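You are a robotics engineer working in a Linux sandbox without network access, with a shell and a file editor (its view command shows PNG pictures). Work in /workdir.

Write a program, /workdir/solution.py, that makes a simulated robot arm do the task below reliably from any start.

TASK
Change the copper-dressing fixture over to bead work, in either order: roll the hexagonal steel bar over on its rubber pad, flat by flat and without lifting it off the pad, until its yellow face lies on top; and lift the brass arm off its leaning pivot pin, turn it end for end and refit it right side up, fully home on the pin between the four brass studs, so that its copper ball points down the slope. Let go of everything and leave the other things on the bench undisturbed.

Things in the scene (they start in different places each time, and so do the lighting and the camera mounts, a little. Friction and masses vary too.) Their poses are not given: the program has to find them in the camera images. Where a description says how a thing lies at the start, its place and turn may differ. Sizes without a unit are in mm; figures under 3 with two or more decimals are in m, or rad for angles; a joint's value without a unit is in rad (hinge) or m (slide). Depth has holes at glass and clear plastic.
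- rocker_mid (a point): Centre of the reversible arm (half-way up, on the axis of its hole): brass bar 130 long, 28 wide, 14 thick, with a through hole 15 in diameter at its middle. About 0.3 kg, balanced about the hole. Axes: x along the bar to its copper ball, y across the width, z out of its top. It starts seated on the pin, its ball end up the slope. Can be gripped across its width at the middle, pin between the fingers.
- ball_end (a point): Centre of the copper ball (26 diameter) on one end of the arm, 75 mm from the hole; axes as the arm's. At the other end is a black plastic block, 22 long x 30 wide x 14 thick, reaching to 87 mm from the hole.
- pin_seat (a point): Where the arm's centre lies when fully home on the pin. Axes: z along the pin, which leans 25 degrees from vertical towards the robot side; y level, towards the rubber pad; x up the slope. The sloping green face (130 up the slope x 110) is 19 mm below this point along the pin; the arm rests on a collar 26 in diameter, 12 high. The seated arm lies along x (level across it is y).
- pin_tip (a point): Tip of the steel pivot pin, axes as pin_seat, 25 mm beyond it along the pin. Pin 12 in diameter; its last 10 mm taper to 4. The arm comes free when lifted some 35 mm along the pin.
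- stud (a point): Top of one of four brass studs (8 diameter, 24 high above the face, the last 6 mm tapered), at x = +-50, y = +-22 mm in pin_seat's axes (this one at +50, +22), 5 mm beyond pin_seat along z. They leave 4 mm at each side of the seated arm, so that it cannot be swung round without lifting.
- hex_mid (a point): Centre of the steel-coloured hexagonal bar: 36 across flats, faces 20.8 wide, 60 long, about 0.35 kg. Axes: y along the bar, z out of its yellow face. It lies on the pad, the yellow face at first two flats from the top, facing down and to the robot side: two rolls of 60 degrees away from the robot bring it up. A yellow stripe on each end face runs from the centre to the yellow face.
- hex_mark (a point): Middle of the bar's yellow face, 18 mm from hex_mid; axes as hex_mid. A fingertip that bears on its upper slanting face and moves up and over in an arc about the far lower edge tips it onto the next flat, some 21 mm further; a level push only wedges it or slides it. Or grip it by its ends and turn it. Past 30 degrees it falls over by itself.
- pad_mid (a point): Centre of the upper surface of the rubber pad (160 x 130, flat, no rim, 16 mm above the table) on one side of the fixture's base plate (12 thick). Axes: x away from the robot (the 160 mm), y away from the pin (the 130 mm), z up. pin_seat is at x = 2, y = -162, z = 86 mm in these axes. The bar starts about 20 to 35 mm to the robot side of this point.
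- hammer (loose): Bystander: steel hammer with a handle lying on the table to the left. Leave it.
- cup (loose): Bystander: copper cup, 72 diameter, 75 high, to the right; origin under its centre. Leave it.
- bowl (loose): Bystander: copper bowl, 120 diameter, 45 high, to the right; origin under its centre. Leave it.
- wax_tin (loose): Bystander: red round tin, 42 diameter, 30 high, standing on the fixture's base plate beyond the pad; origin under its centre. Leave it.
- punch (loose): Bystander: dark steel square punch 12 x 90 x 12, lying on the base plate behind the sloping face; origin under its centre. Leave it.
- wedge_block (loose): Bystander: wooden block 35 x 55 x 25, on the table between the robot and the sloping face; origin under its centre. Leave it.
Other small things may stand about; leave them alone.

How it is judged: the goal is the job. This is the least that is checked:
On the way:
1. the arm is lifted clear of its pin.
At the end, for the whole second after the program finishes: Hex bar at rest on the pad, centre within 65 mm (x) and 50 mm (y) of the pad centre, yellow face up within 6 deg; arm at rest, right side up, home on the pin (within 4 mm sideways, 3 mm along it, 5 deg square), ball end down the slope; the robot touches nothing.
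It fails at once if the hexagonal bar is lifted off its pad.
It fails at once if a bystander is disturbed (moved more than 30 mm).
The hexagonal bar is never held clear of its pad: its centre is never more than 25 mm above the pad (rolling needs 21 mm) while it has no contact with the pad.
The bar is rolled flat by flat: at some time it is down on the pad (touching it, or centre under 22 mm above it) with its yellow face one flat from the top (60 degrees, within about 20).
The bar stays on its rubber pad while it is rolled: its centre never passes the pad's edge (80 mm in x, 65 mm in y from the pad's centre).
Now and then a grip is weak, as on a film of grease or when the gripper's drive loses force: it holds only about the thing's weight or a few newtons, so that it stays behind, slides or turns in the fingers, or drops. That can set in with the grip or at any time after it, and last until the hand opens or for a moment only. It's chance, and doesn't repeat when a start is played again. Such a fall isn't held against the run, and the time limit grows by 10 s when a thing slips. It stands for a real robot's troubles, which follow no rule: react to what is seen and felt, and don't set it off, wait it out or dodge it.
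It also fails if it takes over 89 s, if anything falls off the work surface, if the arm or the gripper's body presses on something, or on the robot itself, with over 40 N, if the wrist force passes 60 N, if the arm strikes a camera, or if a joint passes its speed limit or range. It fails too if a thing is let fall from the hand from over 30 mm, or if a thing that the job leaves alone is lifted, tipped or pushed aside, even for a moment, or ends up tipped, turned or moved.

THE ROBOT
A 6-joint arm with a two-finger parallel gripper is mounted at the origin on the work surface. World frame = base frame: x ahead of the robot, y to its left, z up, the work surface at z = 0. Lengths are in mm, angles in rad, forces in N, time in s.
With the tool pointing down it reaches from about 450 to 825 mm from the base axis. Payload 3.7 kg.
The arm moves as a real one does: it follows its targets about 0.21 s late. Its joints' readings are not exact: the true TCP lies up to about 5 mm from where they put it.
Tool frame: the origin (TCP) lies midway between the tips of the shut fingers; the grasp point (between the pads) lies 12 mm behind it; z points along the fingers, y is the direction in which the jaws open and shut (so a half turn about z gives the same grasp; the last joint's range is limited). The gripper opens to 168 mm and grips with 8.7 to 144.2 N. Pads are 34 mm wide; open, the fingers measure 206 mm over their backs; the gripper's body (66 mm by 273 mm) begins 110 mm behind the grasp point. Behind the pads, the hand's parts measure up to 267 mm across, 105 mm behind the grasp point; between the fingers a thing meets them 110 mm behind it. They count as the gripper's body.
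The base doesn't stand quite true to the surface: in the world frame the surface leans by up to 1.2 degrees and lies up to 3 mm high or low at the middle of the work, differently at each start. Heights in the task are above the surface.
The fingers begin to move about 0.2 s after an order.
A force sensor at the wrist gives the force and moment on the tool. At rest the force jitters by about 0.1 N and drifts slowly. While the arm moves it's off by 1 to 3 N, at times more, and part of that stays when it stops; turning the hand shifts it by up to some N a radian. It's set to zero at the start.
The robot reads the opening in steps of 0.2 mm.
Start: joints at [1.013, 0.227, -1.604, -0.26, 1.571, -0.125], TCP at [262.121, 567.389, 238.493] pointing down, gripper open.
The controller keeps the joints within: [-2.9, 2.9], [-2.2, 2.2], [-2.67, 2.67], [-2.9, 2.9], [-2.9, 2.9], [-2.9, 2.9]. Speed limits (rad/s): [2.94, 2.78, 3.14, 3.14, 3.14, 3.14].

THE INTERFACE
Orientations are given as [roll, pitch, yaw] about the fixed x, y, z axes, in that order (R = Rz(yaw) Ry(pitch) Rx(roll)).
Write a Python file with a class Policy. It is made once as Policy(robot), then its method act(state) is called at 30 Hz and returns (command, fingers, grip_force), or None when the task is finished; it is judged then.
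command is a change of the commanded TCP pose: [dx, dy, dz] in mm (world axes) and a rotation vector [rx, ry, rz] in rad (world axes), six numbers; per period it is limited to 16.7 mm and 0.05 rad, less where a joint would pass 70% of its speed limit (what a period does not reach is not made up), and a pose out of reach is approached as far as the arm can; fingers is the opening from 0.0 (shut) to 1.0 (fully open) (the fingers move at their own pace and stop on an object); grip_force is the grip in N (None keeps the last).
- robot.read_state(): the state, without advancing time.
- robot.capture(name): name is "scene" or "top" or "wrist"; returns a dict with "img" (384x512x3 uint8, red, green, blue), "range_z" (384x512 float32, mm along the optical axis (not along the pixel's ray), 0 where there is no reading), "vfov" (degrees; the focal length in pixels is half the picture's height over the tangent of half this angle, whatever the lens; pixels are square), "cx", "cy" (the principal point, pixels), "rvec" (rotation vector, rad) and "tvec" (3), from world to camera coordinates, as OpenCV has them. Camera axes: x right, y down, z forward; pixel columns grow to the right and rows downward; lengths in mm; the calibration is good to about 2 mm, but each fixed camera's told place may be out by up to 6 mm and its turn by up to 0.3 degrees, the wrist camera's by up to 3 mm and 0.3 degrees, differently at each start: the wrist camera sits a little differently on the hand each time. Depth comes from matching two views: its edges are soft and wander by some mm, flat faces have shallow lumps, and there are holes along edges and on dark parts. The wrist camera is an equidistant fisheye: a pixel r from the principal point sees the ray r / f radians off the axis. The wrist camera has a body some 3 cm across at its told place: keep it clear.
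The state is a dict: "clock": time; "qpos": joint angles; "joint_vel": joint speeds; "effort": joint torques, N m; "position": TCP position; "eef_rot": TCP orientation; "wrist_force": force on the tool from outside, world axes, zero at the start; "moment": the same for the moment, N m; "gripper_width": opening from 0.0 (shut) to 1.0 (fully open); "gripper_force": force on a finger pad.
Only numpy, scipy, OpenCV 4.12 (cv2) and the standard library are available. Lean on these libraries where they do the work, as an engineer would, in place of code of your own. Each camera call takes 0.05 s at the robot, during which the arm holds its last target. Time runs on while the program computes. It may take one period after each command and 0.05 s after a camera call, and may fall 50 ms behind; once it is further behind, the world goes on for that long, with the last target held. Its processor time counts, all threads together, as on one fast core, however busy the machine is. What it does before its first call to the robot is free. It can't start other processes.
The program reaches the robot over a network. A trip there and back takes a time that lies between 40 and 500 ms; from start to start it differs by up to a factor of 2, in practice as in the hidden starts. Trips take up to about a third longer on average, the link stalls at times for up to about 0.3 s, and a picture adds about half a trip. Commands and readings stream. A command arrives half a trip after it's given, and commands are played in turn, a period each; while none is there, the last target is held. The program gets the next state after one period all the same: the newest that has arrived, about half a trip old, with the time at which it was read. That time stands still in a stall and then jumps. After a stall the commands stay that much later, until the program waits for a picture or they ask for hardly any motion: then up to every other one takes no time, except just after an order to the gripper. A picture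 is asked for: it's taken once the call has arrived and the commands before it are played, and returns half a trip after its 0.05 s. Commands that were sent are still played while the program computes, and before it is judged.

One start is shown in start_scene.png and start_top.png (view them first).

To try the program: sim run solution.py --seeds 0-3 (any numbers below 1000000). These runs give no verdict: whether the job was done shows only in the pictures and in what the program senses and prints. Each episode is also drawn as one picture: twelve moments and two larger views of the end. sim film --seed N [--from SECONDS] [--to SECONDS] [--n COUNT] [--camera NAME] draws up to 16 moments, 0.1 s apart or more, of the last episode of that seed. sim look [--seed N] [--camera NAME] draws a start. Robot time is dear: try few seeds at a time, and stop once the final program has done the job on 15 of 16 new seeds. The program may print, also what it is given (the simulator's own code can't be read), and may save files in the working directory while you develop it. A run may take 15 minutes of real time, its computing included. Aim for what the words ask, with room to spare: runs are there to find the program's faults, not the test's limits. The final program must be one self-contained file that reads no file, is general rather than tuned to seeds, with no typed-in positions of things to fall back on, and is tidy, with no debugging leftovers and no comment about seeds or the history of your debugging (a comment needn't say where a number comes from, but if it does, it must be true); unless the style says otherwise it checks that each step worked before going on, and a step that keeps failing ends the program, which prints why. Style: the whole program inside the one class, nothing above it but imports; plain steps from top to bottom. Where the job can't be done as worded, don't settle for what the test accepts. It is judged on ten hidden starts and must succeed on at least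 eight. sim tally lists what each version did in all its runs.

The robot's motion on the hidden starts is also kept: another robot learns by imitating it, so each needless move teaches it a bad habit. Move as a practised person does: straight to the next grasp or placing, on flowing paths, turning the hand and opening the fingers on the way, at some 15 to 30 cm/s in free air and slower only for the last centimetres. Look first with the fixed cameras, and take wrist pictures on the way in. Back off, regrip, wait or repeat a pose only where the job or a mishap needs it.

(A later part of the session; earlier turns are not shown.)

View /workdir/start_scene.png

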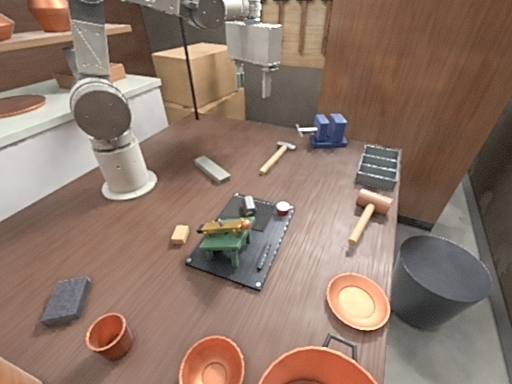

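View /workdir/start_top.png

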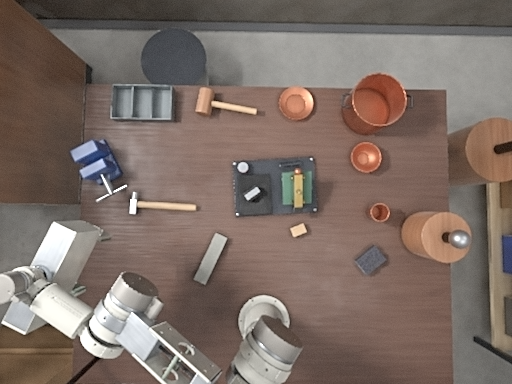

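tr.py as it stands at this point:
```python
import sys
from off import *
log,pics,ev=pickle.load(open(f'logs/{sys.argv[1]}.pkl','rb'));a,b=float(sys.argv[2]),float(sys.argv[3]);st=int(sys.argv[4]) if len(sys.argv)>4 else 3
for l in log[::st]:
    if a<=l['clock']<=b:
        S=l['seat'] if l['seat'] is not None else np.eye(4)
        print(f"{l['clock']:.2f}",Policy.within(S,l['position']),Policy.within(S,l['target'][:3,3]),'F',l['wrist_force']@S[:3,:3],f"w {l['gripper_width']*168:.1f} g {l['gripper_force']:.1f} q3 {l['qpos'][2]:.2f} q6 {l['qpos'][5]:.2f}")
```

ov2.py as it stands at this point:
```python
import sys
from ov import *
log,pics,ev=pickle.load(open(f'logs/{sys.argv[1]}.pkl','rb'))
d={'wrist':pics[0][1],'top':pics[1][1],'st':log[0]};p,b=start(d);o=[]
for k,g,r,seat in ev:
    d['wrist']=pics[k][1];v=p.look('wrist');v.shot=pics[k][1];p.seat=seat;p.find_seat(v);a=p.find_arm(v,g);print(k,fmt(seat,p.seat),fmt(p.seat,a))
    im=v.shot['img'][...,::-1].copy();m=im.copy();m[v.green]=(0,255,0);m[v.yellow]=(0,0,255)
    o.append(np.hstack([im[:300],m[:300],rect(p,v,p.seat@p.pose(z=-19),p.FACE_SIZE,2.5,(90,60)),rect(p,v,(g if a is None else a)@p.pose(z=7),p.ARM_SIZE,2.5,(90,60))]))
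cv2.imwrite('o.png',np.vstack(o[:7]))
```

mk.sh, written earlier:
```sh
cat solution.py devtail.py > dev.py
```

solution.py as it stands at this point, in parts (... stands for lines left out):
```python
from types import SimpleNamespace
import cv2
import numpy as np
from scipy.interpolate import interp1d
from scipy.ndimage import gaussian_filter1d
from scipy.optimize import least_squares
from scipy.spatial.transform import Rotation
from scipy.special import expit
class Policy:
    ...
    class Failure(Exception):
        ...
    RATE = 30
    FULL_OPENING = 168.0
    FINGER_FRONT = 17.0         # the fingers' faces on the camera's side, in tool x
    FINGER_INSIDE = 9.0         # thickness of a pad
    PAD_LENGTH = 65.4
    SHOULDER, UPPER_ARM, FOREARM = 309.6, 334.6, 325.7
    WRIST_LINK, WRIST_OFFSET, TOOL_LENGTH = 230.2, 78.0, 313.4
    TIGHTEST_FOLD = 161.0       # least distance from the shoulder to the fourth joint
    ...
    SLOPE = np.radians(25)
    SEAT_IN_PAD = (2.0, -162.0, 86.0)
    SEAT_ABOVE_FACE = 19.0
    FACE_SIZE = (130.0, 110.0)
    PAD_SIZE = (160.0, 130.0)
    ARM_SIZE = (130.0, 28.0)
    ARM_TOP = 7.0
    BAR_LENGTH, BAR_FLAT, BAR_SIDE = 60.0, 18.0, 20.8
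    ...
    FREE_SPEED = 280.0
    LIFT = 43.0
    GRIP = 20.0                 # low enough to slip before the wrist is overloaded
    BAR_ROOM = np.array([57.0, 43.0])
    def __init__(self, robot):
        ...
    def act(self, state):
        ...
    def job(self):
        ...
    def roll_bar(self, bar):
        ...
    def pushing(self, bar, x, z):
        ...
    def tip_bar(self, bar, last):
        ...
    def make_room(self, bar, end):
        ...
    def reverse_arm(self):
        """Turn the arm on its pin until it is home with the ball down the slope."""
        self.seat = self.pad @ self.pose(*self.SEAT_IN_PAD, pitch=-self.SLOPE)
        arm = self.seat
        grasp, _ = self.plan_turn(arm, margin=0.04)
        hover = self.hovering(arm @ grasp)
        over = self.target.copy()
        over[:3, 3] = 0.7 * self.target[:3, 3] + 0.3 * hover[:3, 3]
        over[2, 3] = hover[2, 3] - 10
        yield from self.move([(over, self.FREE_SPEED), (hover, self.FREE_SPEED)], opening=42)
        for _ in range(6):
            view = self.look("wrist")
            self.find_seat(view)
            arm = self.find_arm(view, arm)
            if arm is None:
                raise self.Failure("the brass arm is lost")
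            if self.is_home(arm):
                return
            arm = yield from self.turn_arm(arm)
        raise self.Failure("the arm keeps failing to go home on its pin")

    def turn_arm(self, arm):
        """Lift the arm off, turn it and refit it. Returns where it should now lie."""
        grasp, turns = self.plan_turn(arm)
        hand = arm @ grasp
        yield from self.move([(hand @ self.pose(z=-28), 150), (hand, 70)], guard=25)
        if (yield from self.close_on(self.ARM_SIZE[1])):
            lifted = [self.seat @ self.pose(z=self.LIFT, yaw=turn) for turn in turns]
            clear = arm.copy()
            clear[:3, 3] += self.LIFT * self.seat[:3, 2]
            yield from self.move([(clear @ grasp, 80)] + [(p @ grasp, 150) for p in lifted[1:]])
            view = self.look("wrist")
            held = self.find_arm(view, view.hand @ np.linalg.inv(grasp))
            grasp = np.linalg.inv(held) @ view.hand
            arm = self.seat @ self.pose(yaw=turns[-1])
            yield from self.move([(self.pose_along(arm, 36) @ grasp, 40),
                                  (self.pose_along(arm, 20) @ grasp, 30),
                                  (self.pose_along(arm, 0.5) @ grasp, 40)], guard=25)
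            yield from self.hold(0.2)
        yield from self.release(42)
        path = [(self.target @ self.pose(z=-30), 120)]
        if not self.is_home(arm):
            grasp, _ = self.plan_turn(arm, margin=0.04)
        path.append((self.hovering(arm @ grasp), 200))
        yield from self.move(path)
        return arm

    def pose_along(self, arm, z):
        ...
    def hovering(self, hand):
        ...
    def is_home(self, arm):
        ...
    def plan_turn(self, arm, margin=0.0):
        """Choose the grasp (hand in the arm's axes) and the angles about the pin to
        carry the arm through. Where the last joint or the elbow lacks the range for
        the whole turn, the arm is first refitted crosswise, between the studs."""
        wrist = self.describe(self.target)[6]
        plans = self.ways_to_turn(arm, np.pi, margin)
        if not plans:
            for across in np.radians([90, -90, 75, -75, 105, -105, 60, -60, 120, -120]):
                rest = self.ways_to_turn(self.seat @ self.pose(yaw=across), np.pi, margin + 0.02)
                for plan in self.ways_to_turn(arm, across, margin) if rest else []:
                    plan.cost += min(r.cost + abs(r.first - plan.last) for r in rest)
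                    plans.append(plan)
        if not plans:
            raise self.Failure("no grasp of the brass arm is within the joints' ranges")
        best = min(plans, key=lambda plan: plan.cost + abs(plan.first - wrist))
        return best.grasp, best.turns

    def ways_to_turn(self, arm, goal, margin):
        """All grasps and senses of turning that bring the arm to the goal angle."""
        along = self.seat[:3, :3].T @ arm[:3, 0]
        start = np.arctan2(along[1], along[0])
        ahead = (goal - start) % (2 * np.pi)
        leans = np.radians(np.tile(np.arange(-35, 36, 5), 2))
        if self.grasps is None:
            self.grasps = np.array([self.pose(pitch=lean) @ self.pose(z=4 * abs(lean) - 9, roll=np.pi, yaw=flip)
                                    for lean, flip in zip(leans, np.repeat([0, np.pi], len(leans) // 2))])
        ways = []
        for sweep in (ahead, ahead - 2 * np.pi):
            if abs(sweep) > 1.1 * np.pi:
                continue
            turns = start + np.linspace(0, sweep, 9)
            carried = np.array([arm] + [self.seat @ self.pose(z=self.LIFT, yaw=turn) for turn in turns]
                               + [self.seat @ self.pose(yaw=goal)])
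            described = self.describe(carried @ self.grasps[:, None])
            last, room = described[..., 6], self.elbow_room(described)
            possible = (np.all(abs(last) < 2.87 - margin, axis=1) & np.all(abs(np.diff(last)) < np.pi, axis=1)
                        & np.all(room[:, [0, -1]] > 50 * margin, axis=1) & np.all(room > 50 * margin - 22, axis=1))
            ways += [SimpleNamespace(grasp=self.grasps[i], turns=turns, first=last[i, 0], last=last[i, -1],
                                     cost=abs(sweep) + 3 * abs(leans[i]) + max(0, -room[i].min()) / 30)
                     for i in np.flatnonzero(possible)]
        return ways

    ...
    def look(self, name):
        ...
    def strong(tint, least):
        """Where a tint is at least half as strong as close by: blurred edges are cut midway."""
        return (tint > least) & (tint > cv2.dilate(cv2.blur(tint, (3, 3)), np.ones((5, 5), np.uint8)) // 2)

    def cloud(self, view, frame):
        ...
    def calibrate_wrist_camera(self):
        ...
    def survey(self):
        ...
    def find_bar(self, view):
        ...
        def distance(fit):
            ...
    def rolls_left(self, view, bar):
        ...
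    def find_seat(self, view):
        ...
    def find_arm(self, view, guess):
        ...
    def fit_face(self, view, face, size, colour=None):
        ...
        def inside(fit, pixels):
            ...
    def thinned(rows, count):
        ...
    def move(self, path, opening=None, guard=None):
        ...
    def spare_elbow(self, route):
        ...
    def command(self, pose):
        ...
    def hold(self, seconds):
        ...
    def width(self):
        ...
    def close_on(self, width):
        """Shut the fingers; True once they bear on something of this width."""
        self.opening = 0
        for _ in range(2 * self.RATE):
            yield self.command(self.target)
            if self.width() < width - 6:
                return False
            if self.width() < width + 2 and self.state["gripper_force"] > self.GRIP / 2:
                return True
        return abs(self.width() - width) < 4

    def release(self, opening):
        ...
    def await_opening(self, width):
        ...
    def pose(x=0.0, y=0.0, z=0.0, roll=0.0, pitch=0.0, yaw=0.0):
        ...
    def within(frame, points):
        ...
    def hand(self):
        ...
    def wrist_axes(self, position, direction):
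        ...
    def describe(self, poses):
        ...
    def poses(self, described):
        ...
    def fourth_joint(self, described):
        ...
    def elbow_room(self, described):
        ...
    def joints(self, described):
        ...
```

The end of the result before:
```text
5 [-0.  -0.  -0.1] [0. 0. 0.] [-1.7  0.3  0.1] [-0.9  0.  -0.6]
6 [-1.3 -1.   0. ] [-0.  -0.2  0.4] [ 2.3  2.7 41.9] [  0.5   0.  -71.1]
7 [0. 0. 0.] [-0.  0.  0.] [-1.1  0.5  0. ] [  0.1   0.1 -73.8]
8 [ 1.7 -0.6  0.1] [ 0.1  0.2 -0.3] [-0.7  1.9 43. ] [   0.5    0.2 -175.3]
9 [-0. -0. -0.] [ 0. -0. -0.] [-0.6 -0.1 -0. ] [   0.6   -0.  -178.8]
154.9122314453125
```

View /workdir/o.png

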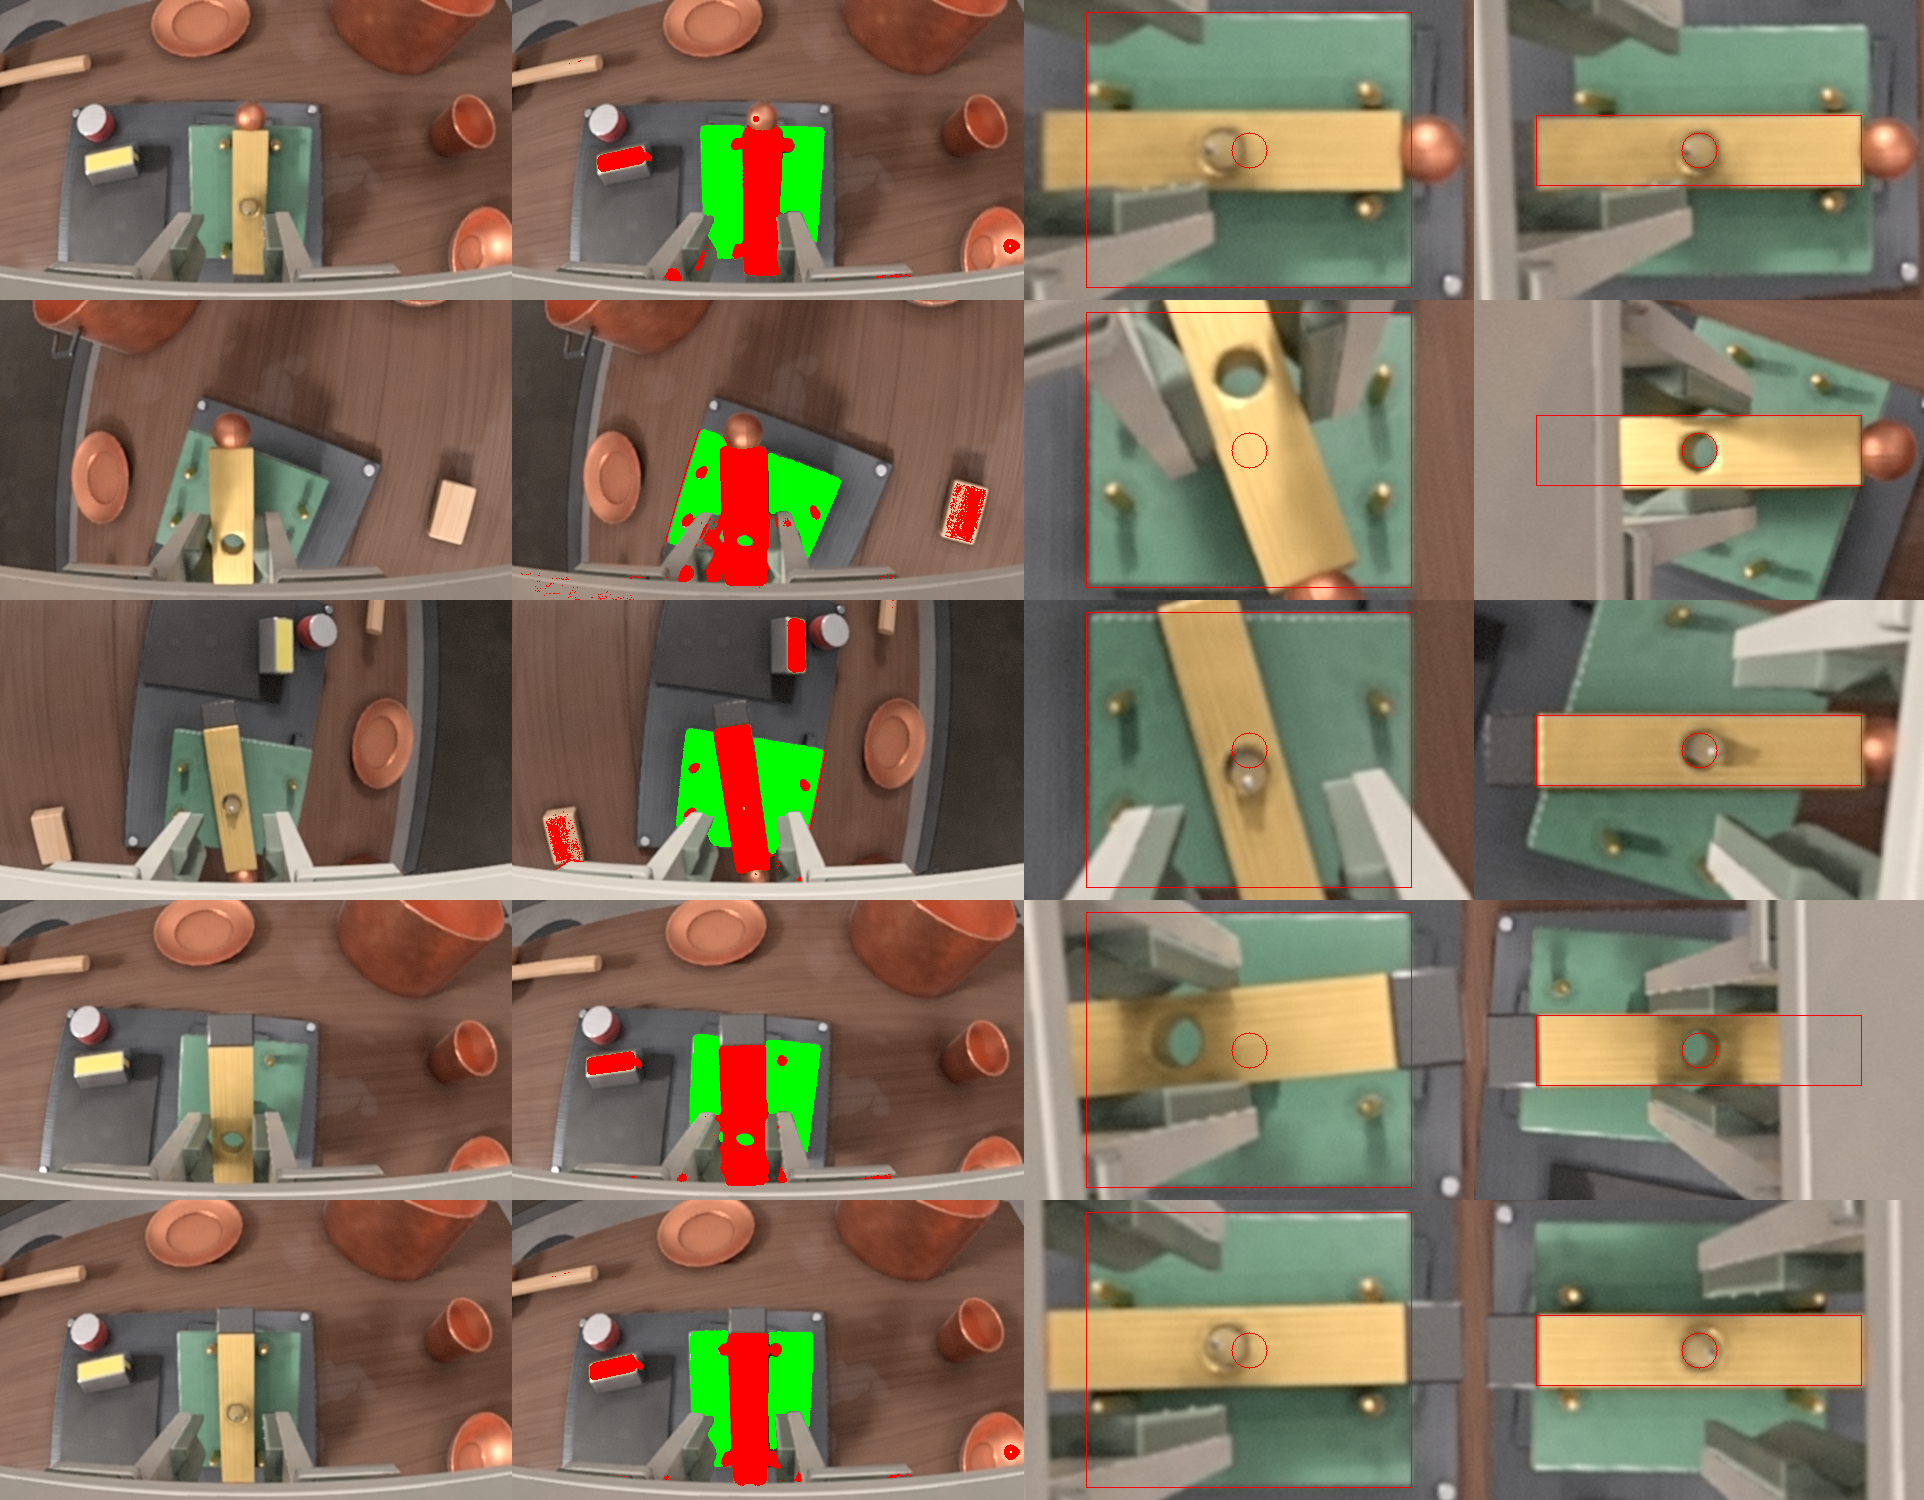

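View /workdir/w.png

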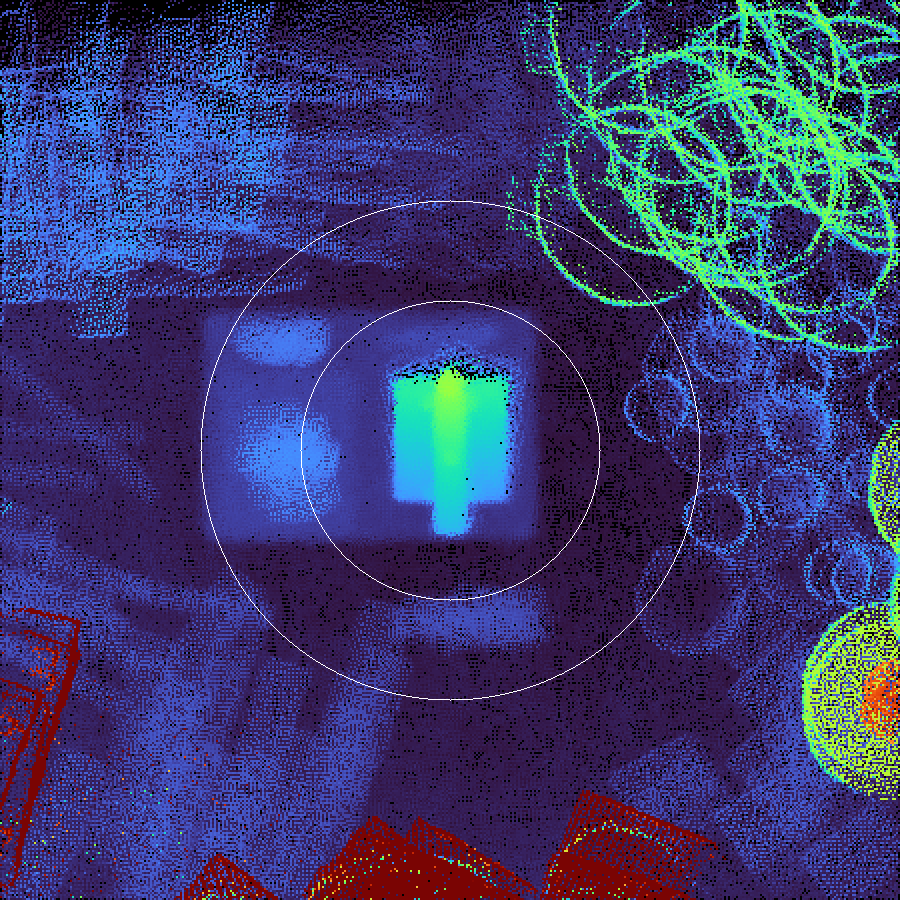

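```bash
cd /workdir; python3 - <<'E'
s=open('solution.py').read()
def rep(a,b):
    global s
    assert s.count(a)>=1,a
    s=s.replace(a,b)
rep("plans = self.ways_to_turn(arm, np.pi, margin)","plans = [plan for lead in np.arange(0, 0.35 - margin, 0.04) for plan in self.ways_to_turn(arm, np.pi, margin, lead)]")
rep("def ways_to_turn(self, arm, goal, margin):","def ways_to_turn(self, arm, goal, margin, lead=0.0):")
rep('''            turns = start + np.linspace(0, sweep, 9)
            carried = np.array([arm] +''','''            turns = start + np.linspace(np.copysign(lead, sweep), sweep, 9)
            taken = arm @ self.pose(yaw=turns[0] - start)
            carried = np.array([taken] +''')
rep("grasp=self.grasps[i], turns=turns,","grasp=self.grasps[i], turns=turns, taken=taken,")
rep("cost=abs(sweep) + 3","cost=abs(sweep) + 4 * lead + 3")
rep("return best.grasp, best.turns","return best.grasp, best.turns, best.taken")
rep('''        grasp, _ = self.plan_turn(arm, margin=0.04)
        hover = self.hovering(arm @ grasp)''','''        grasp, _, taken = self.plan_turn(arm, margin=0.02)
        hover = self.hovering(taken @ grasp)''')
rep("grasp, turns = self.plan_turn(arm)","grasp, turns, arm = self.plan_turn(arm)")
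rep("grasp, _ = self.plan_turn(arm, margin=0.04)","grasp, _, _ = self.plan_turn(arm, margin=0.02)")
rep("opening=42)","opening=50)")
rep("self.width() < width + 2 and","self.width() < width + 10 and")
rep('''            held = self.find_arm(''','''            self.find_seat(view)
            held = self.find_arm(''')
open('solution.py','w').write(s)
E
sed -i 's/g,tu=p/g,tu,_=p/' off.py; sh mk.sh; sim run dev.py --seeds 15,2;  python3 tr.py 34168 9 17 2
```

```text
seed 15: ran (11.75 s)
  peaks (forces smoothed over 0.04 s; joint_speed as a share of its limit): {'wrist_N': 3.11, 'joint_speed': 0.4}
  printed:
    0.0 bar [-5.1  4.9  0. ] [0.  0.  0.9] rolls 
    2.5 bar [-1.3  4.4 -0. ] [ 0.   0.  -1.4] rolls 2
    5.0 bar [20.4  3.7  0. ] [ 0.   0.  -1.6] rolls 1
    7.0 bar [41.6  3.4 -0. ] [ 0.   0.  -2.1] rolls 0
    7.0 plan [ 0.  0. -9.] [180.   0. 180.] [ 18. 180.]
    10.0 seat moved [ 0.9 -1.3  1.7] [-0.1 -0.7 -0.3]
    10.0 arm: on seat None  vs guess None
    Stopped: the brass arm is lost
    log 34168
seed 2: ran (11.97 s)
  peaks (forces smoothed over 0.04 s; joint_speed as a share of its limit): {'wrist_N': 3.91, 'joint_speed': 0.41}
  printed:
    0.0 bar [-46.8  -9.3   0. ] [0.  0.  9.6] rolls 
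    2.8 bar [-45.8  -9.3  -0. ] [0.  0.  7.8] rolls 2
    5.3 bar [-25.2  -6.2   0. ] [0.  0.  7.5] rolls 1
    7.3 bar [-4.  -3.1  0. ] [0.  0.  6.4] rolls 0
    7.3 plan [ 0.  0. -9.] [180.   0. 180.] [ 14. 180.]
    10.3 seat moved [-1.2  0.8  0.9] [ 0.3 -0.2  0.7]
    10.3 arm: on seat None  vs guess None
    Stopped: the brass arm is lost
    log 30774
seed 2 drawn, picture: /workdir/pics/film_28_2.png
seed 15 drawn, picture: /workdir/pics/film_28_15.png
2 run
9.02 [ 8.2 69.2 49.3] [ 8.6 46.3 51.2] F [ 0.4 -0.2 -0.7] w 50.0 g 0.0 q3 -2.16 q6 1.33
9.07 [ 8.7 67.7 49.6] [ 8.7 42.6 51.6] F [ 0.8 -0.7  0.1] w 50.0 g 0.0 q3 -2.17 q6 1.37
9.16 [ 8.8 63.9 50. ] [ 8.7 38.8 52. ] F [ 0.7  0.5 -0.3] w 50.0 g 0.0 q3 -2.19 q6 1.47
9.18 [ 8.8 63.  50.1] [ 8.8 35.1 52.4] F [ 0.7 -0.1  0.6] w 50.0 g 0.0 q3 -2.19 q6 1.49
9.18 [ 8.8 63.  50.1] [ 8.9 31.3 52.9] F [ 0.7 -0.1  0.6] w 50.0 g 0.0 q3 -2.19 q6 1.49
9.18 [ 8.8 63.  50.1] [ 9.  27.6 53.3] F [ 0.7 -0.1  0.6] w 50.0 g 0.0 q3 -2.19 q6 1.49
9.42 [ 9.  49.6 51.5] [ 9.1 23.8 53.7] F [-0.9  0.7 -0.5] w 50.0 g 0.0 q3 -2.26 q6 1.78
9.49 [ 9.  45.4 52. ] [ 9.1 20.1 54.1] F [-1.  -0.6  0.6] w 50.0 g 0.0 q3 -2.28 q6 1.87
9.55 [ 8.8 42.7 52.3] [ 9.2 16.3 54.5] F [-1.  -1.6 -0.4] w 50.0 g 0.0 q3 -2.29 q6 1.92
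9.60 [ 9.2 41.2 52.8] [ 9.3 12.6 54.9] F [-1.3 -1.6 -0.3] w 50.0 g 0.0 q3 -2.30 q6 1.95
9.68 [10.2 38.4 53.7] [ 9.4  8.9 55.4] F [-1.1 -0.1 -0.1] w 50.0 g 0.0 q3 -2.32 q6 2.03
9.75 [10.3 35.3 54.1] [ 9.4  5.7 55.7] F [-0.  -1.4  0.3] w 50.0 g 0.0 q3 -2.33 q6 2.11
9.82 [10.2 31.3 54.4] [ 9.5  3.8 55.9] F [ 1.2 -0.5  0. ] w 50.0 g 0.0 q3 -2.35 q6 2.19
9.88 [10.2 28.1 54.7] [ 9.5  3.2 56. ] F [ 0.8 -0.4  0. ] w 50.0 g 0.0 q3 -2.37 q6 2.26
9.95 [10.2 24.3 55.1] [ 9.5  3.1 56. ] F [1.1 0.7 0.2] w 50.0 g 0.0 q3 -2.38 q6 2.34
```

```bash
cd /workdir; python3 ov2.py 34168; cp o.png a.png; python3 ov2.py 30774; python3 -c "
import cv2,numpy as np
cv2.imwrite('o.png',np.vstack([cv2.imread('a.png'),cv2.imread('o.png')]))"
```

View /workdir/o.png

```text
5 [ 0. -0. -0.] [-0.   0.1 -0. ] None
5 [-0.   0.1  0. ] [-0.1  0.   0. ] None
```

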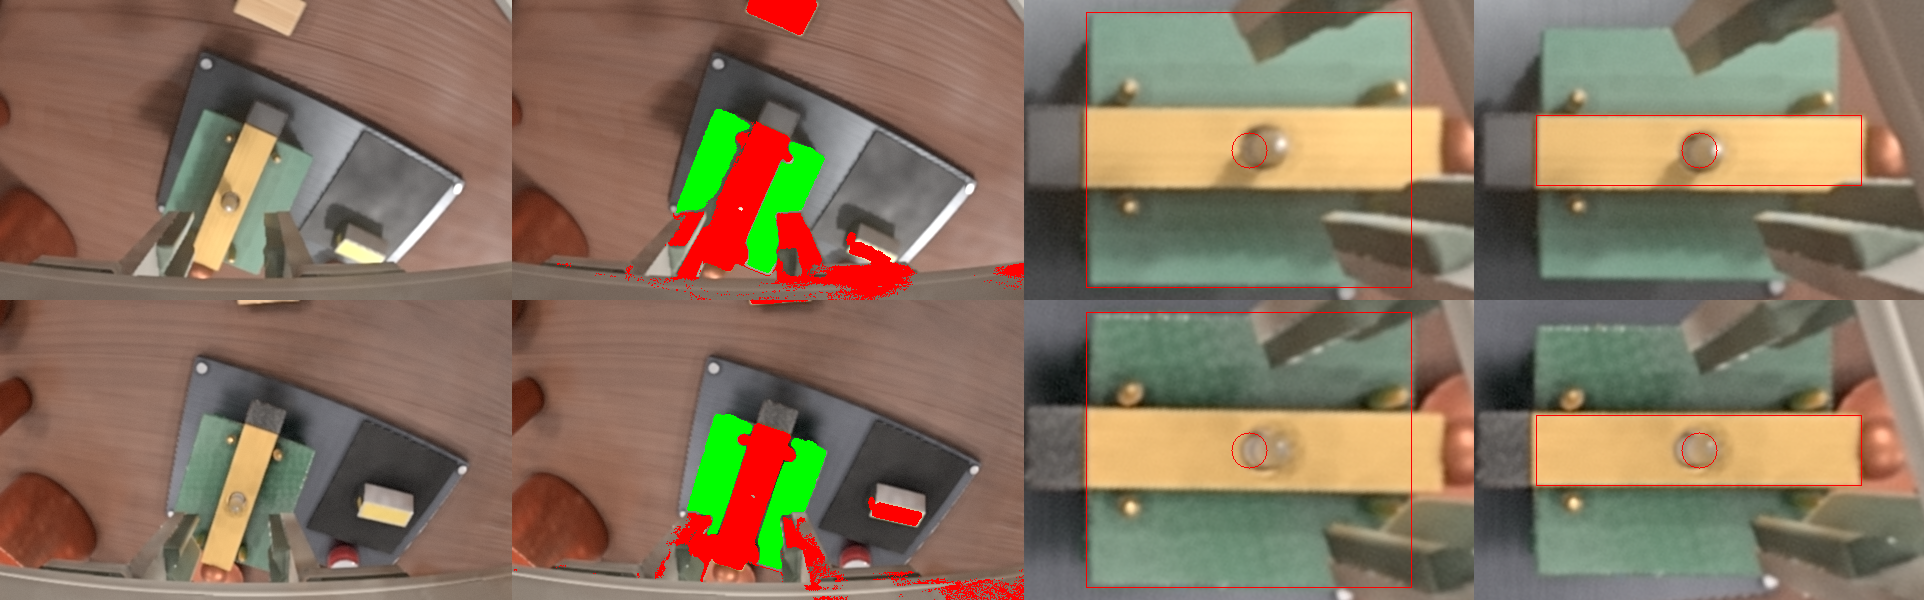

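```bash
cd /workdir; python3 - <<'E'
import pickle,numpy as np,cv2
np.set_printoptions(linewidth=250)
for n in('34168','30774','11256'):
    log,pics,ev=pickle.load(open(f'logs/{n}.pkl','rb'));im=pics[5][1]['img'];r=im[175,215:275:1].astype(int)
    print(r.T[:,:40]);print(' ',(np.minimum(r[:,0],r[:,1])-r[:,2])[:40]);print(' ',cv2.cvtColor(im,cv2.COLOR_RGB2HSV)[175,215:255,0].astype(int))
E
```

```text
[[ 77  76  78  80  78  81  90 121 170 203 221 227 229 232 234 233 236 236 238 240 241 238 240 240 241 243 243 242 243 244 243 241 243 243 242 242 243 244 243 243]
 [ 82  80  81  81  76  75  78 101 143 170 183 186 186 189 190 189 191 192 193 195 196 193 195 195 196 198 198 196 197 198 197 196 197 198 196 196 198 199 198 198]
 [ 65  63  64  63  56  52  49  64  98 117 124 123 121 122 123 121 123 123 124 126 127 124 125 126 126 128 128 126 128 128 127 126 128 128 126 127 128 129 128 129]]
  [12 13 14 17 20 23 29 37 45 53 59 63 65 67 67 68 68 69 69 69 69 69 70 69 70 70 70 70 69 70 70 70 69 70 70 69 70 70 70 69]
  [39 37 35 32 27 24 21 19 19 18 18 18 18 18 18 18 18 18 18 18 18 18 18 18 18 18 18 18 18 18 18 18 18 18 18 18 18 18 18 18]
[[100  99  94  95  95  92  87  83  80  83  81  93 141 194 222 228 231 229 227 226 225 226 228 226 228 229 231 231 231 231 231 231 230 231 231 232 234 232 231 230]
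 [130 129 123 124 123 120 114 108 103 102  93  95 131 171 189 188 188 184 181 180 179 180 181 180 182 182 184 184 184 184 184 184 182 184 184 184 186 185 183 183]
 [107 106 101 102 101  98  93  88  82  79  66  62  89 121 131 125 121 116 113 111 111 111 113 111 113 113 115 114 115 114 114 114 113 114 114 115 117 115 114 114]]
  [-7 -7 -7 -7 -6 -6 -6 -5 -2  4 15 31 42 50 58 63 67 68 68 69 68 69 68 69 69 69 69 70 69 70 70 70 69 70 70 69 69 70 69 69]
  [67 67 67 67 66 66 67 66 63 55 43 32 24 21 19 18 18 18 18 18 18 18 18 18 18 18 18 18 18 18 18 18 18 18 18 18 18 18 18 18]
[[117 115 114 111 109 110 113 113 108 110 108 109 104 103 105 112 133 173 209 224 229 229 228 229 229 229 230 232 232 231 230 229 229 230 228 230 232 235 234 234]
 [156 154 152 149 147 148 150 149 145 147 144 144 138 134 130 129 138 164 187 194 192 190 188 189 188 188 189 191 192 191 190 188 188 190 188 189 191 194 193 193]
 [129 127 126 123 120 121 123 123 119 121 118 118 112 108 102  96  99 116 131 131 126 121 118 119 118 118 119 121 122 121 120 119 118 120 118 120 121 124 123 123]]
  [-12 -12 -12 -12 -11 -11 -10 -10 -11 -11 -10  -9  -8  -5   3  16  34  48  56  63  66  69  70  70  70  70  70  70  70  70  70  69  70  70  70  69  70  70  70  70]
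  [69 69 69 69 69 69 68 68 69 69 68 68 67 65 57 45 34 25 22 20 19 19 19 19 19 19 19 19 19 19 19 19 19 19 19 19 19 19 19 19]
```

```bash
cd /workdir; sed -i 's/cv2.dilate(cv2.blur(tint, (3, 3)), np.ones((5, 5), np.uint8))/cv2.dilate(cv2.blur(tint, (3, 3)), np.ones((13, 13), np.uint8))/' solution.py; for n in 34168 30774 11256; do python3 ov2.py $n; cp o.png a$n.png; done; python3 -c "
import cv2,numpy as np
cv2.imwrite('o.png',np.vstack([cv2.imread(f'a{n}.png') for n in(34168,30774,11256)])[:1500])"; python3 off.py | head -20 | cut -c1-120
```

View /workdir/o.png

```text
5 [ 0.3  0.3 -0.1] [0.1 0.1 0.3] [-1.2  0.3  0.1] [ 0.2 -0.1  0.2]
5 [ 0.5  0.2 -0. ] [-0.1  0.1  0.1] [-1.3 -0.7  0. ] [-0.3  0.1 -0.9]
5 [-0.4  0.2  0. ] [-0.   0.  -0.4] [-1.3 -0.3 -0.1] [-0.8 -0.1 -0. ]
6 [-1.3 -0.6 -0. ] [-0.2 -0.3  0.4] [ 1.8  2.3 42. ] [  0.8   0.4 -70.5]
7 [ 0.3 -0.6  0. ] [-0.1 -0.   0.1] [-1.5  0.8  0. ] [  0.1   0.1 -73.9]
8 [ 1.1 -0.5 -0.1] [ 0.2  0.  -0.3] [-0.6  1.4 43.2] [   0.4   -0.  -175. ]
9 [-0.3  0.1 -0. ] [-0.   0.  -0.1] [-0.8  0.  -0. ] [   0.     0.  -178.8]
11256 [ 603.9 -144.6  103.4] [14.  -8.2  0. ] [0.  0.  6.1] 9.] [180.   0. 180.] [  6.9 180. ] 0.11 0.02
20284 [512.9 -68.5 102. ] [-18.4   9.4   0. ] [  0.    0.  -13.1] 9.] [180.   0. 180.] [  9.2 180. ] 0.11 0.04
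23455 [586.9  54.5  97.6] [-3.  22.4  0. ] [ 0.   0.  -7.1] 9.] [180.   0. 180.] [ -16. -180.] 0.13 0.04
25647 [480.4  88.1 100.4] [ -5.9 -18.6   0. ] [ 0.   0.  -9.2] .6] [180.  25.   0.] [ -0. -60.] .6] [180.  25. 180.] [ -
30774 [653.4 -68.8 104.7] [-48.3  -9.3   0. ] [ 0.   0.  10.2] 9.] [180.   0. 180.] [ 16. 180.] 0.11 0.04
31774 [477.8 -32.  106.2] [ 5.2 -8.8  0. ] [0.  0.  0.9] .4] [180.  35.   0.] [-0. 90.] . ] [180.  30. 180.] [ 90. 180.]
33345 [526.2  34.6  97.4] [-39.9 -21.7   0. ] [ 0.   0.  24.2] 9.] [180.   0. 180.] [ -11.5 -180. ] 0.13 0.03
33604 [ 611.6 -206.6   97.8] [-13.7  19.8   0. ] [  0.    0.  -29.8] 9.] [180.   0.   0.] [   0. -180.] 0.13 0.04
34168 [578.9 -29.8  98.2] [-6.1  3.7  0. ] [0.  0.  3.7] .6] [180.   5. 180.] [ -16. -180.] 0.15 0.04
35197 [642.7   2.8  96.2] [  4.3 -12.7   0. ] [ 0.  0. 30.] 9.] [180.   0. 180.] [  9.2 180. ] 0.11 0.02
35232 [631.5 -73.6 106.6] [5.4 5.6 0. ] [ 0.   0.  -0.9] 9.] [180.   0. 180.] [  2.3 180. ] 0.09 0.02
36755 [593.5 -66.3  99.2] [30.2 -9.7  0. ] [  0.    0.  -13.6] 9.] [180.   0.   0.] [   0. -180.] 0.09 0.02
37118 [595.3 -96.7 101.6] [ 3.4  9.5 -0. ] [ 0.   0.  17.6] 9.] [180.   0. 180.] [ 11.5 180. ] 0.11 0.02
37264 [488.4 -20.1 103. ] [-8.5 -2.4  0. ] [0. 0. 3.] .4] [180.  35.   0.] [   0. -105.] .6] [180.  25. 180.] [-105. -18
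37945 [ 473.5 -142.4   96.9] [ -4.6 -20.1   0. ] [0.  0.  0.8] .4] [180.  35.   0.] [ 0. 90.] .1] [180.  20. 180.] [ 90.
39243 [ 546.1 -156.6  108.1] [-13.3 -19.7   0. ] [ 0.   0.  13.2] 9.] [180.   0.   0.] [   0. -180.] 0.17 0.03
39856 [537.9  -2.2 103.1] [32.8 16.7  0. ] [0.  0.  0.8] 9.] [180.   0. 180.] [ 11.5 180. ] 0.19 0.02
4792 [528.5  86.1 109.4] [ -4.1 -13.8  -0. ] [  0.    0.  -20.9] 9.] [180.   0. 180.] [ -11.5 -180. ] 0.21 0.03
51656 [607.7 -96.9 103.4] [-32.9   9.   -0. ] [ 0.   0.  11.3] 9.] [180.   0. 180.] [  6.9 180. ] 0.25 0.04
67754 [ 527.4 -122.8   98.5] [-21.5 -10.6   0. ] [ 0.   0.  14.9] 9.] [180.   0. 180.] [  4.6 180. ] 0.24 0.04
```

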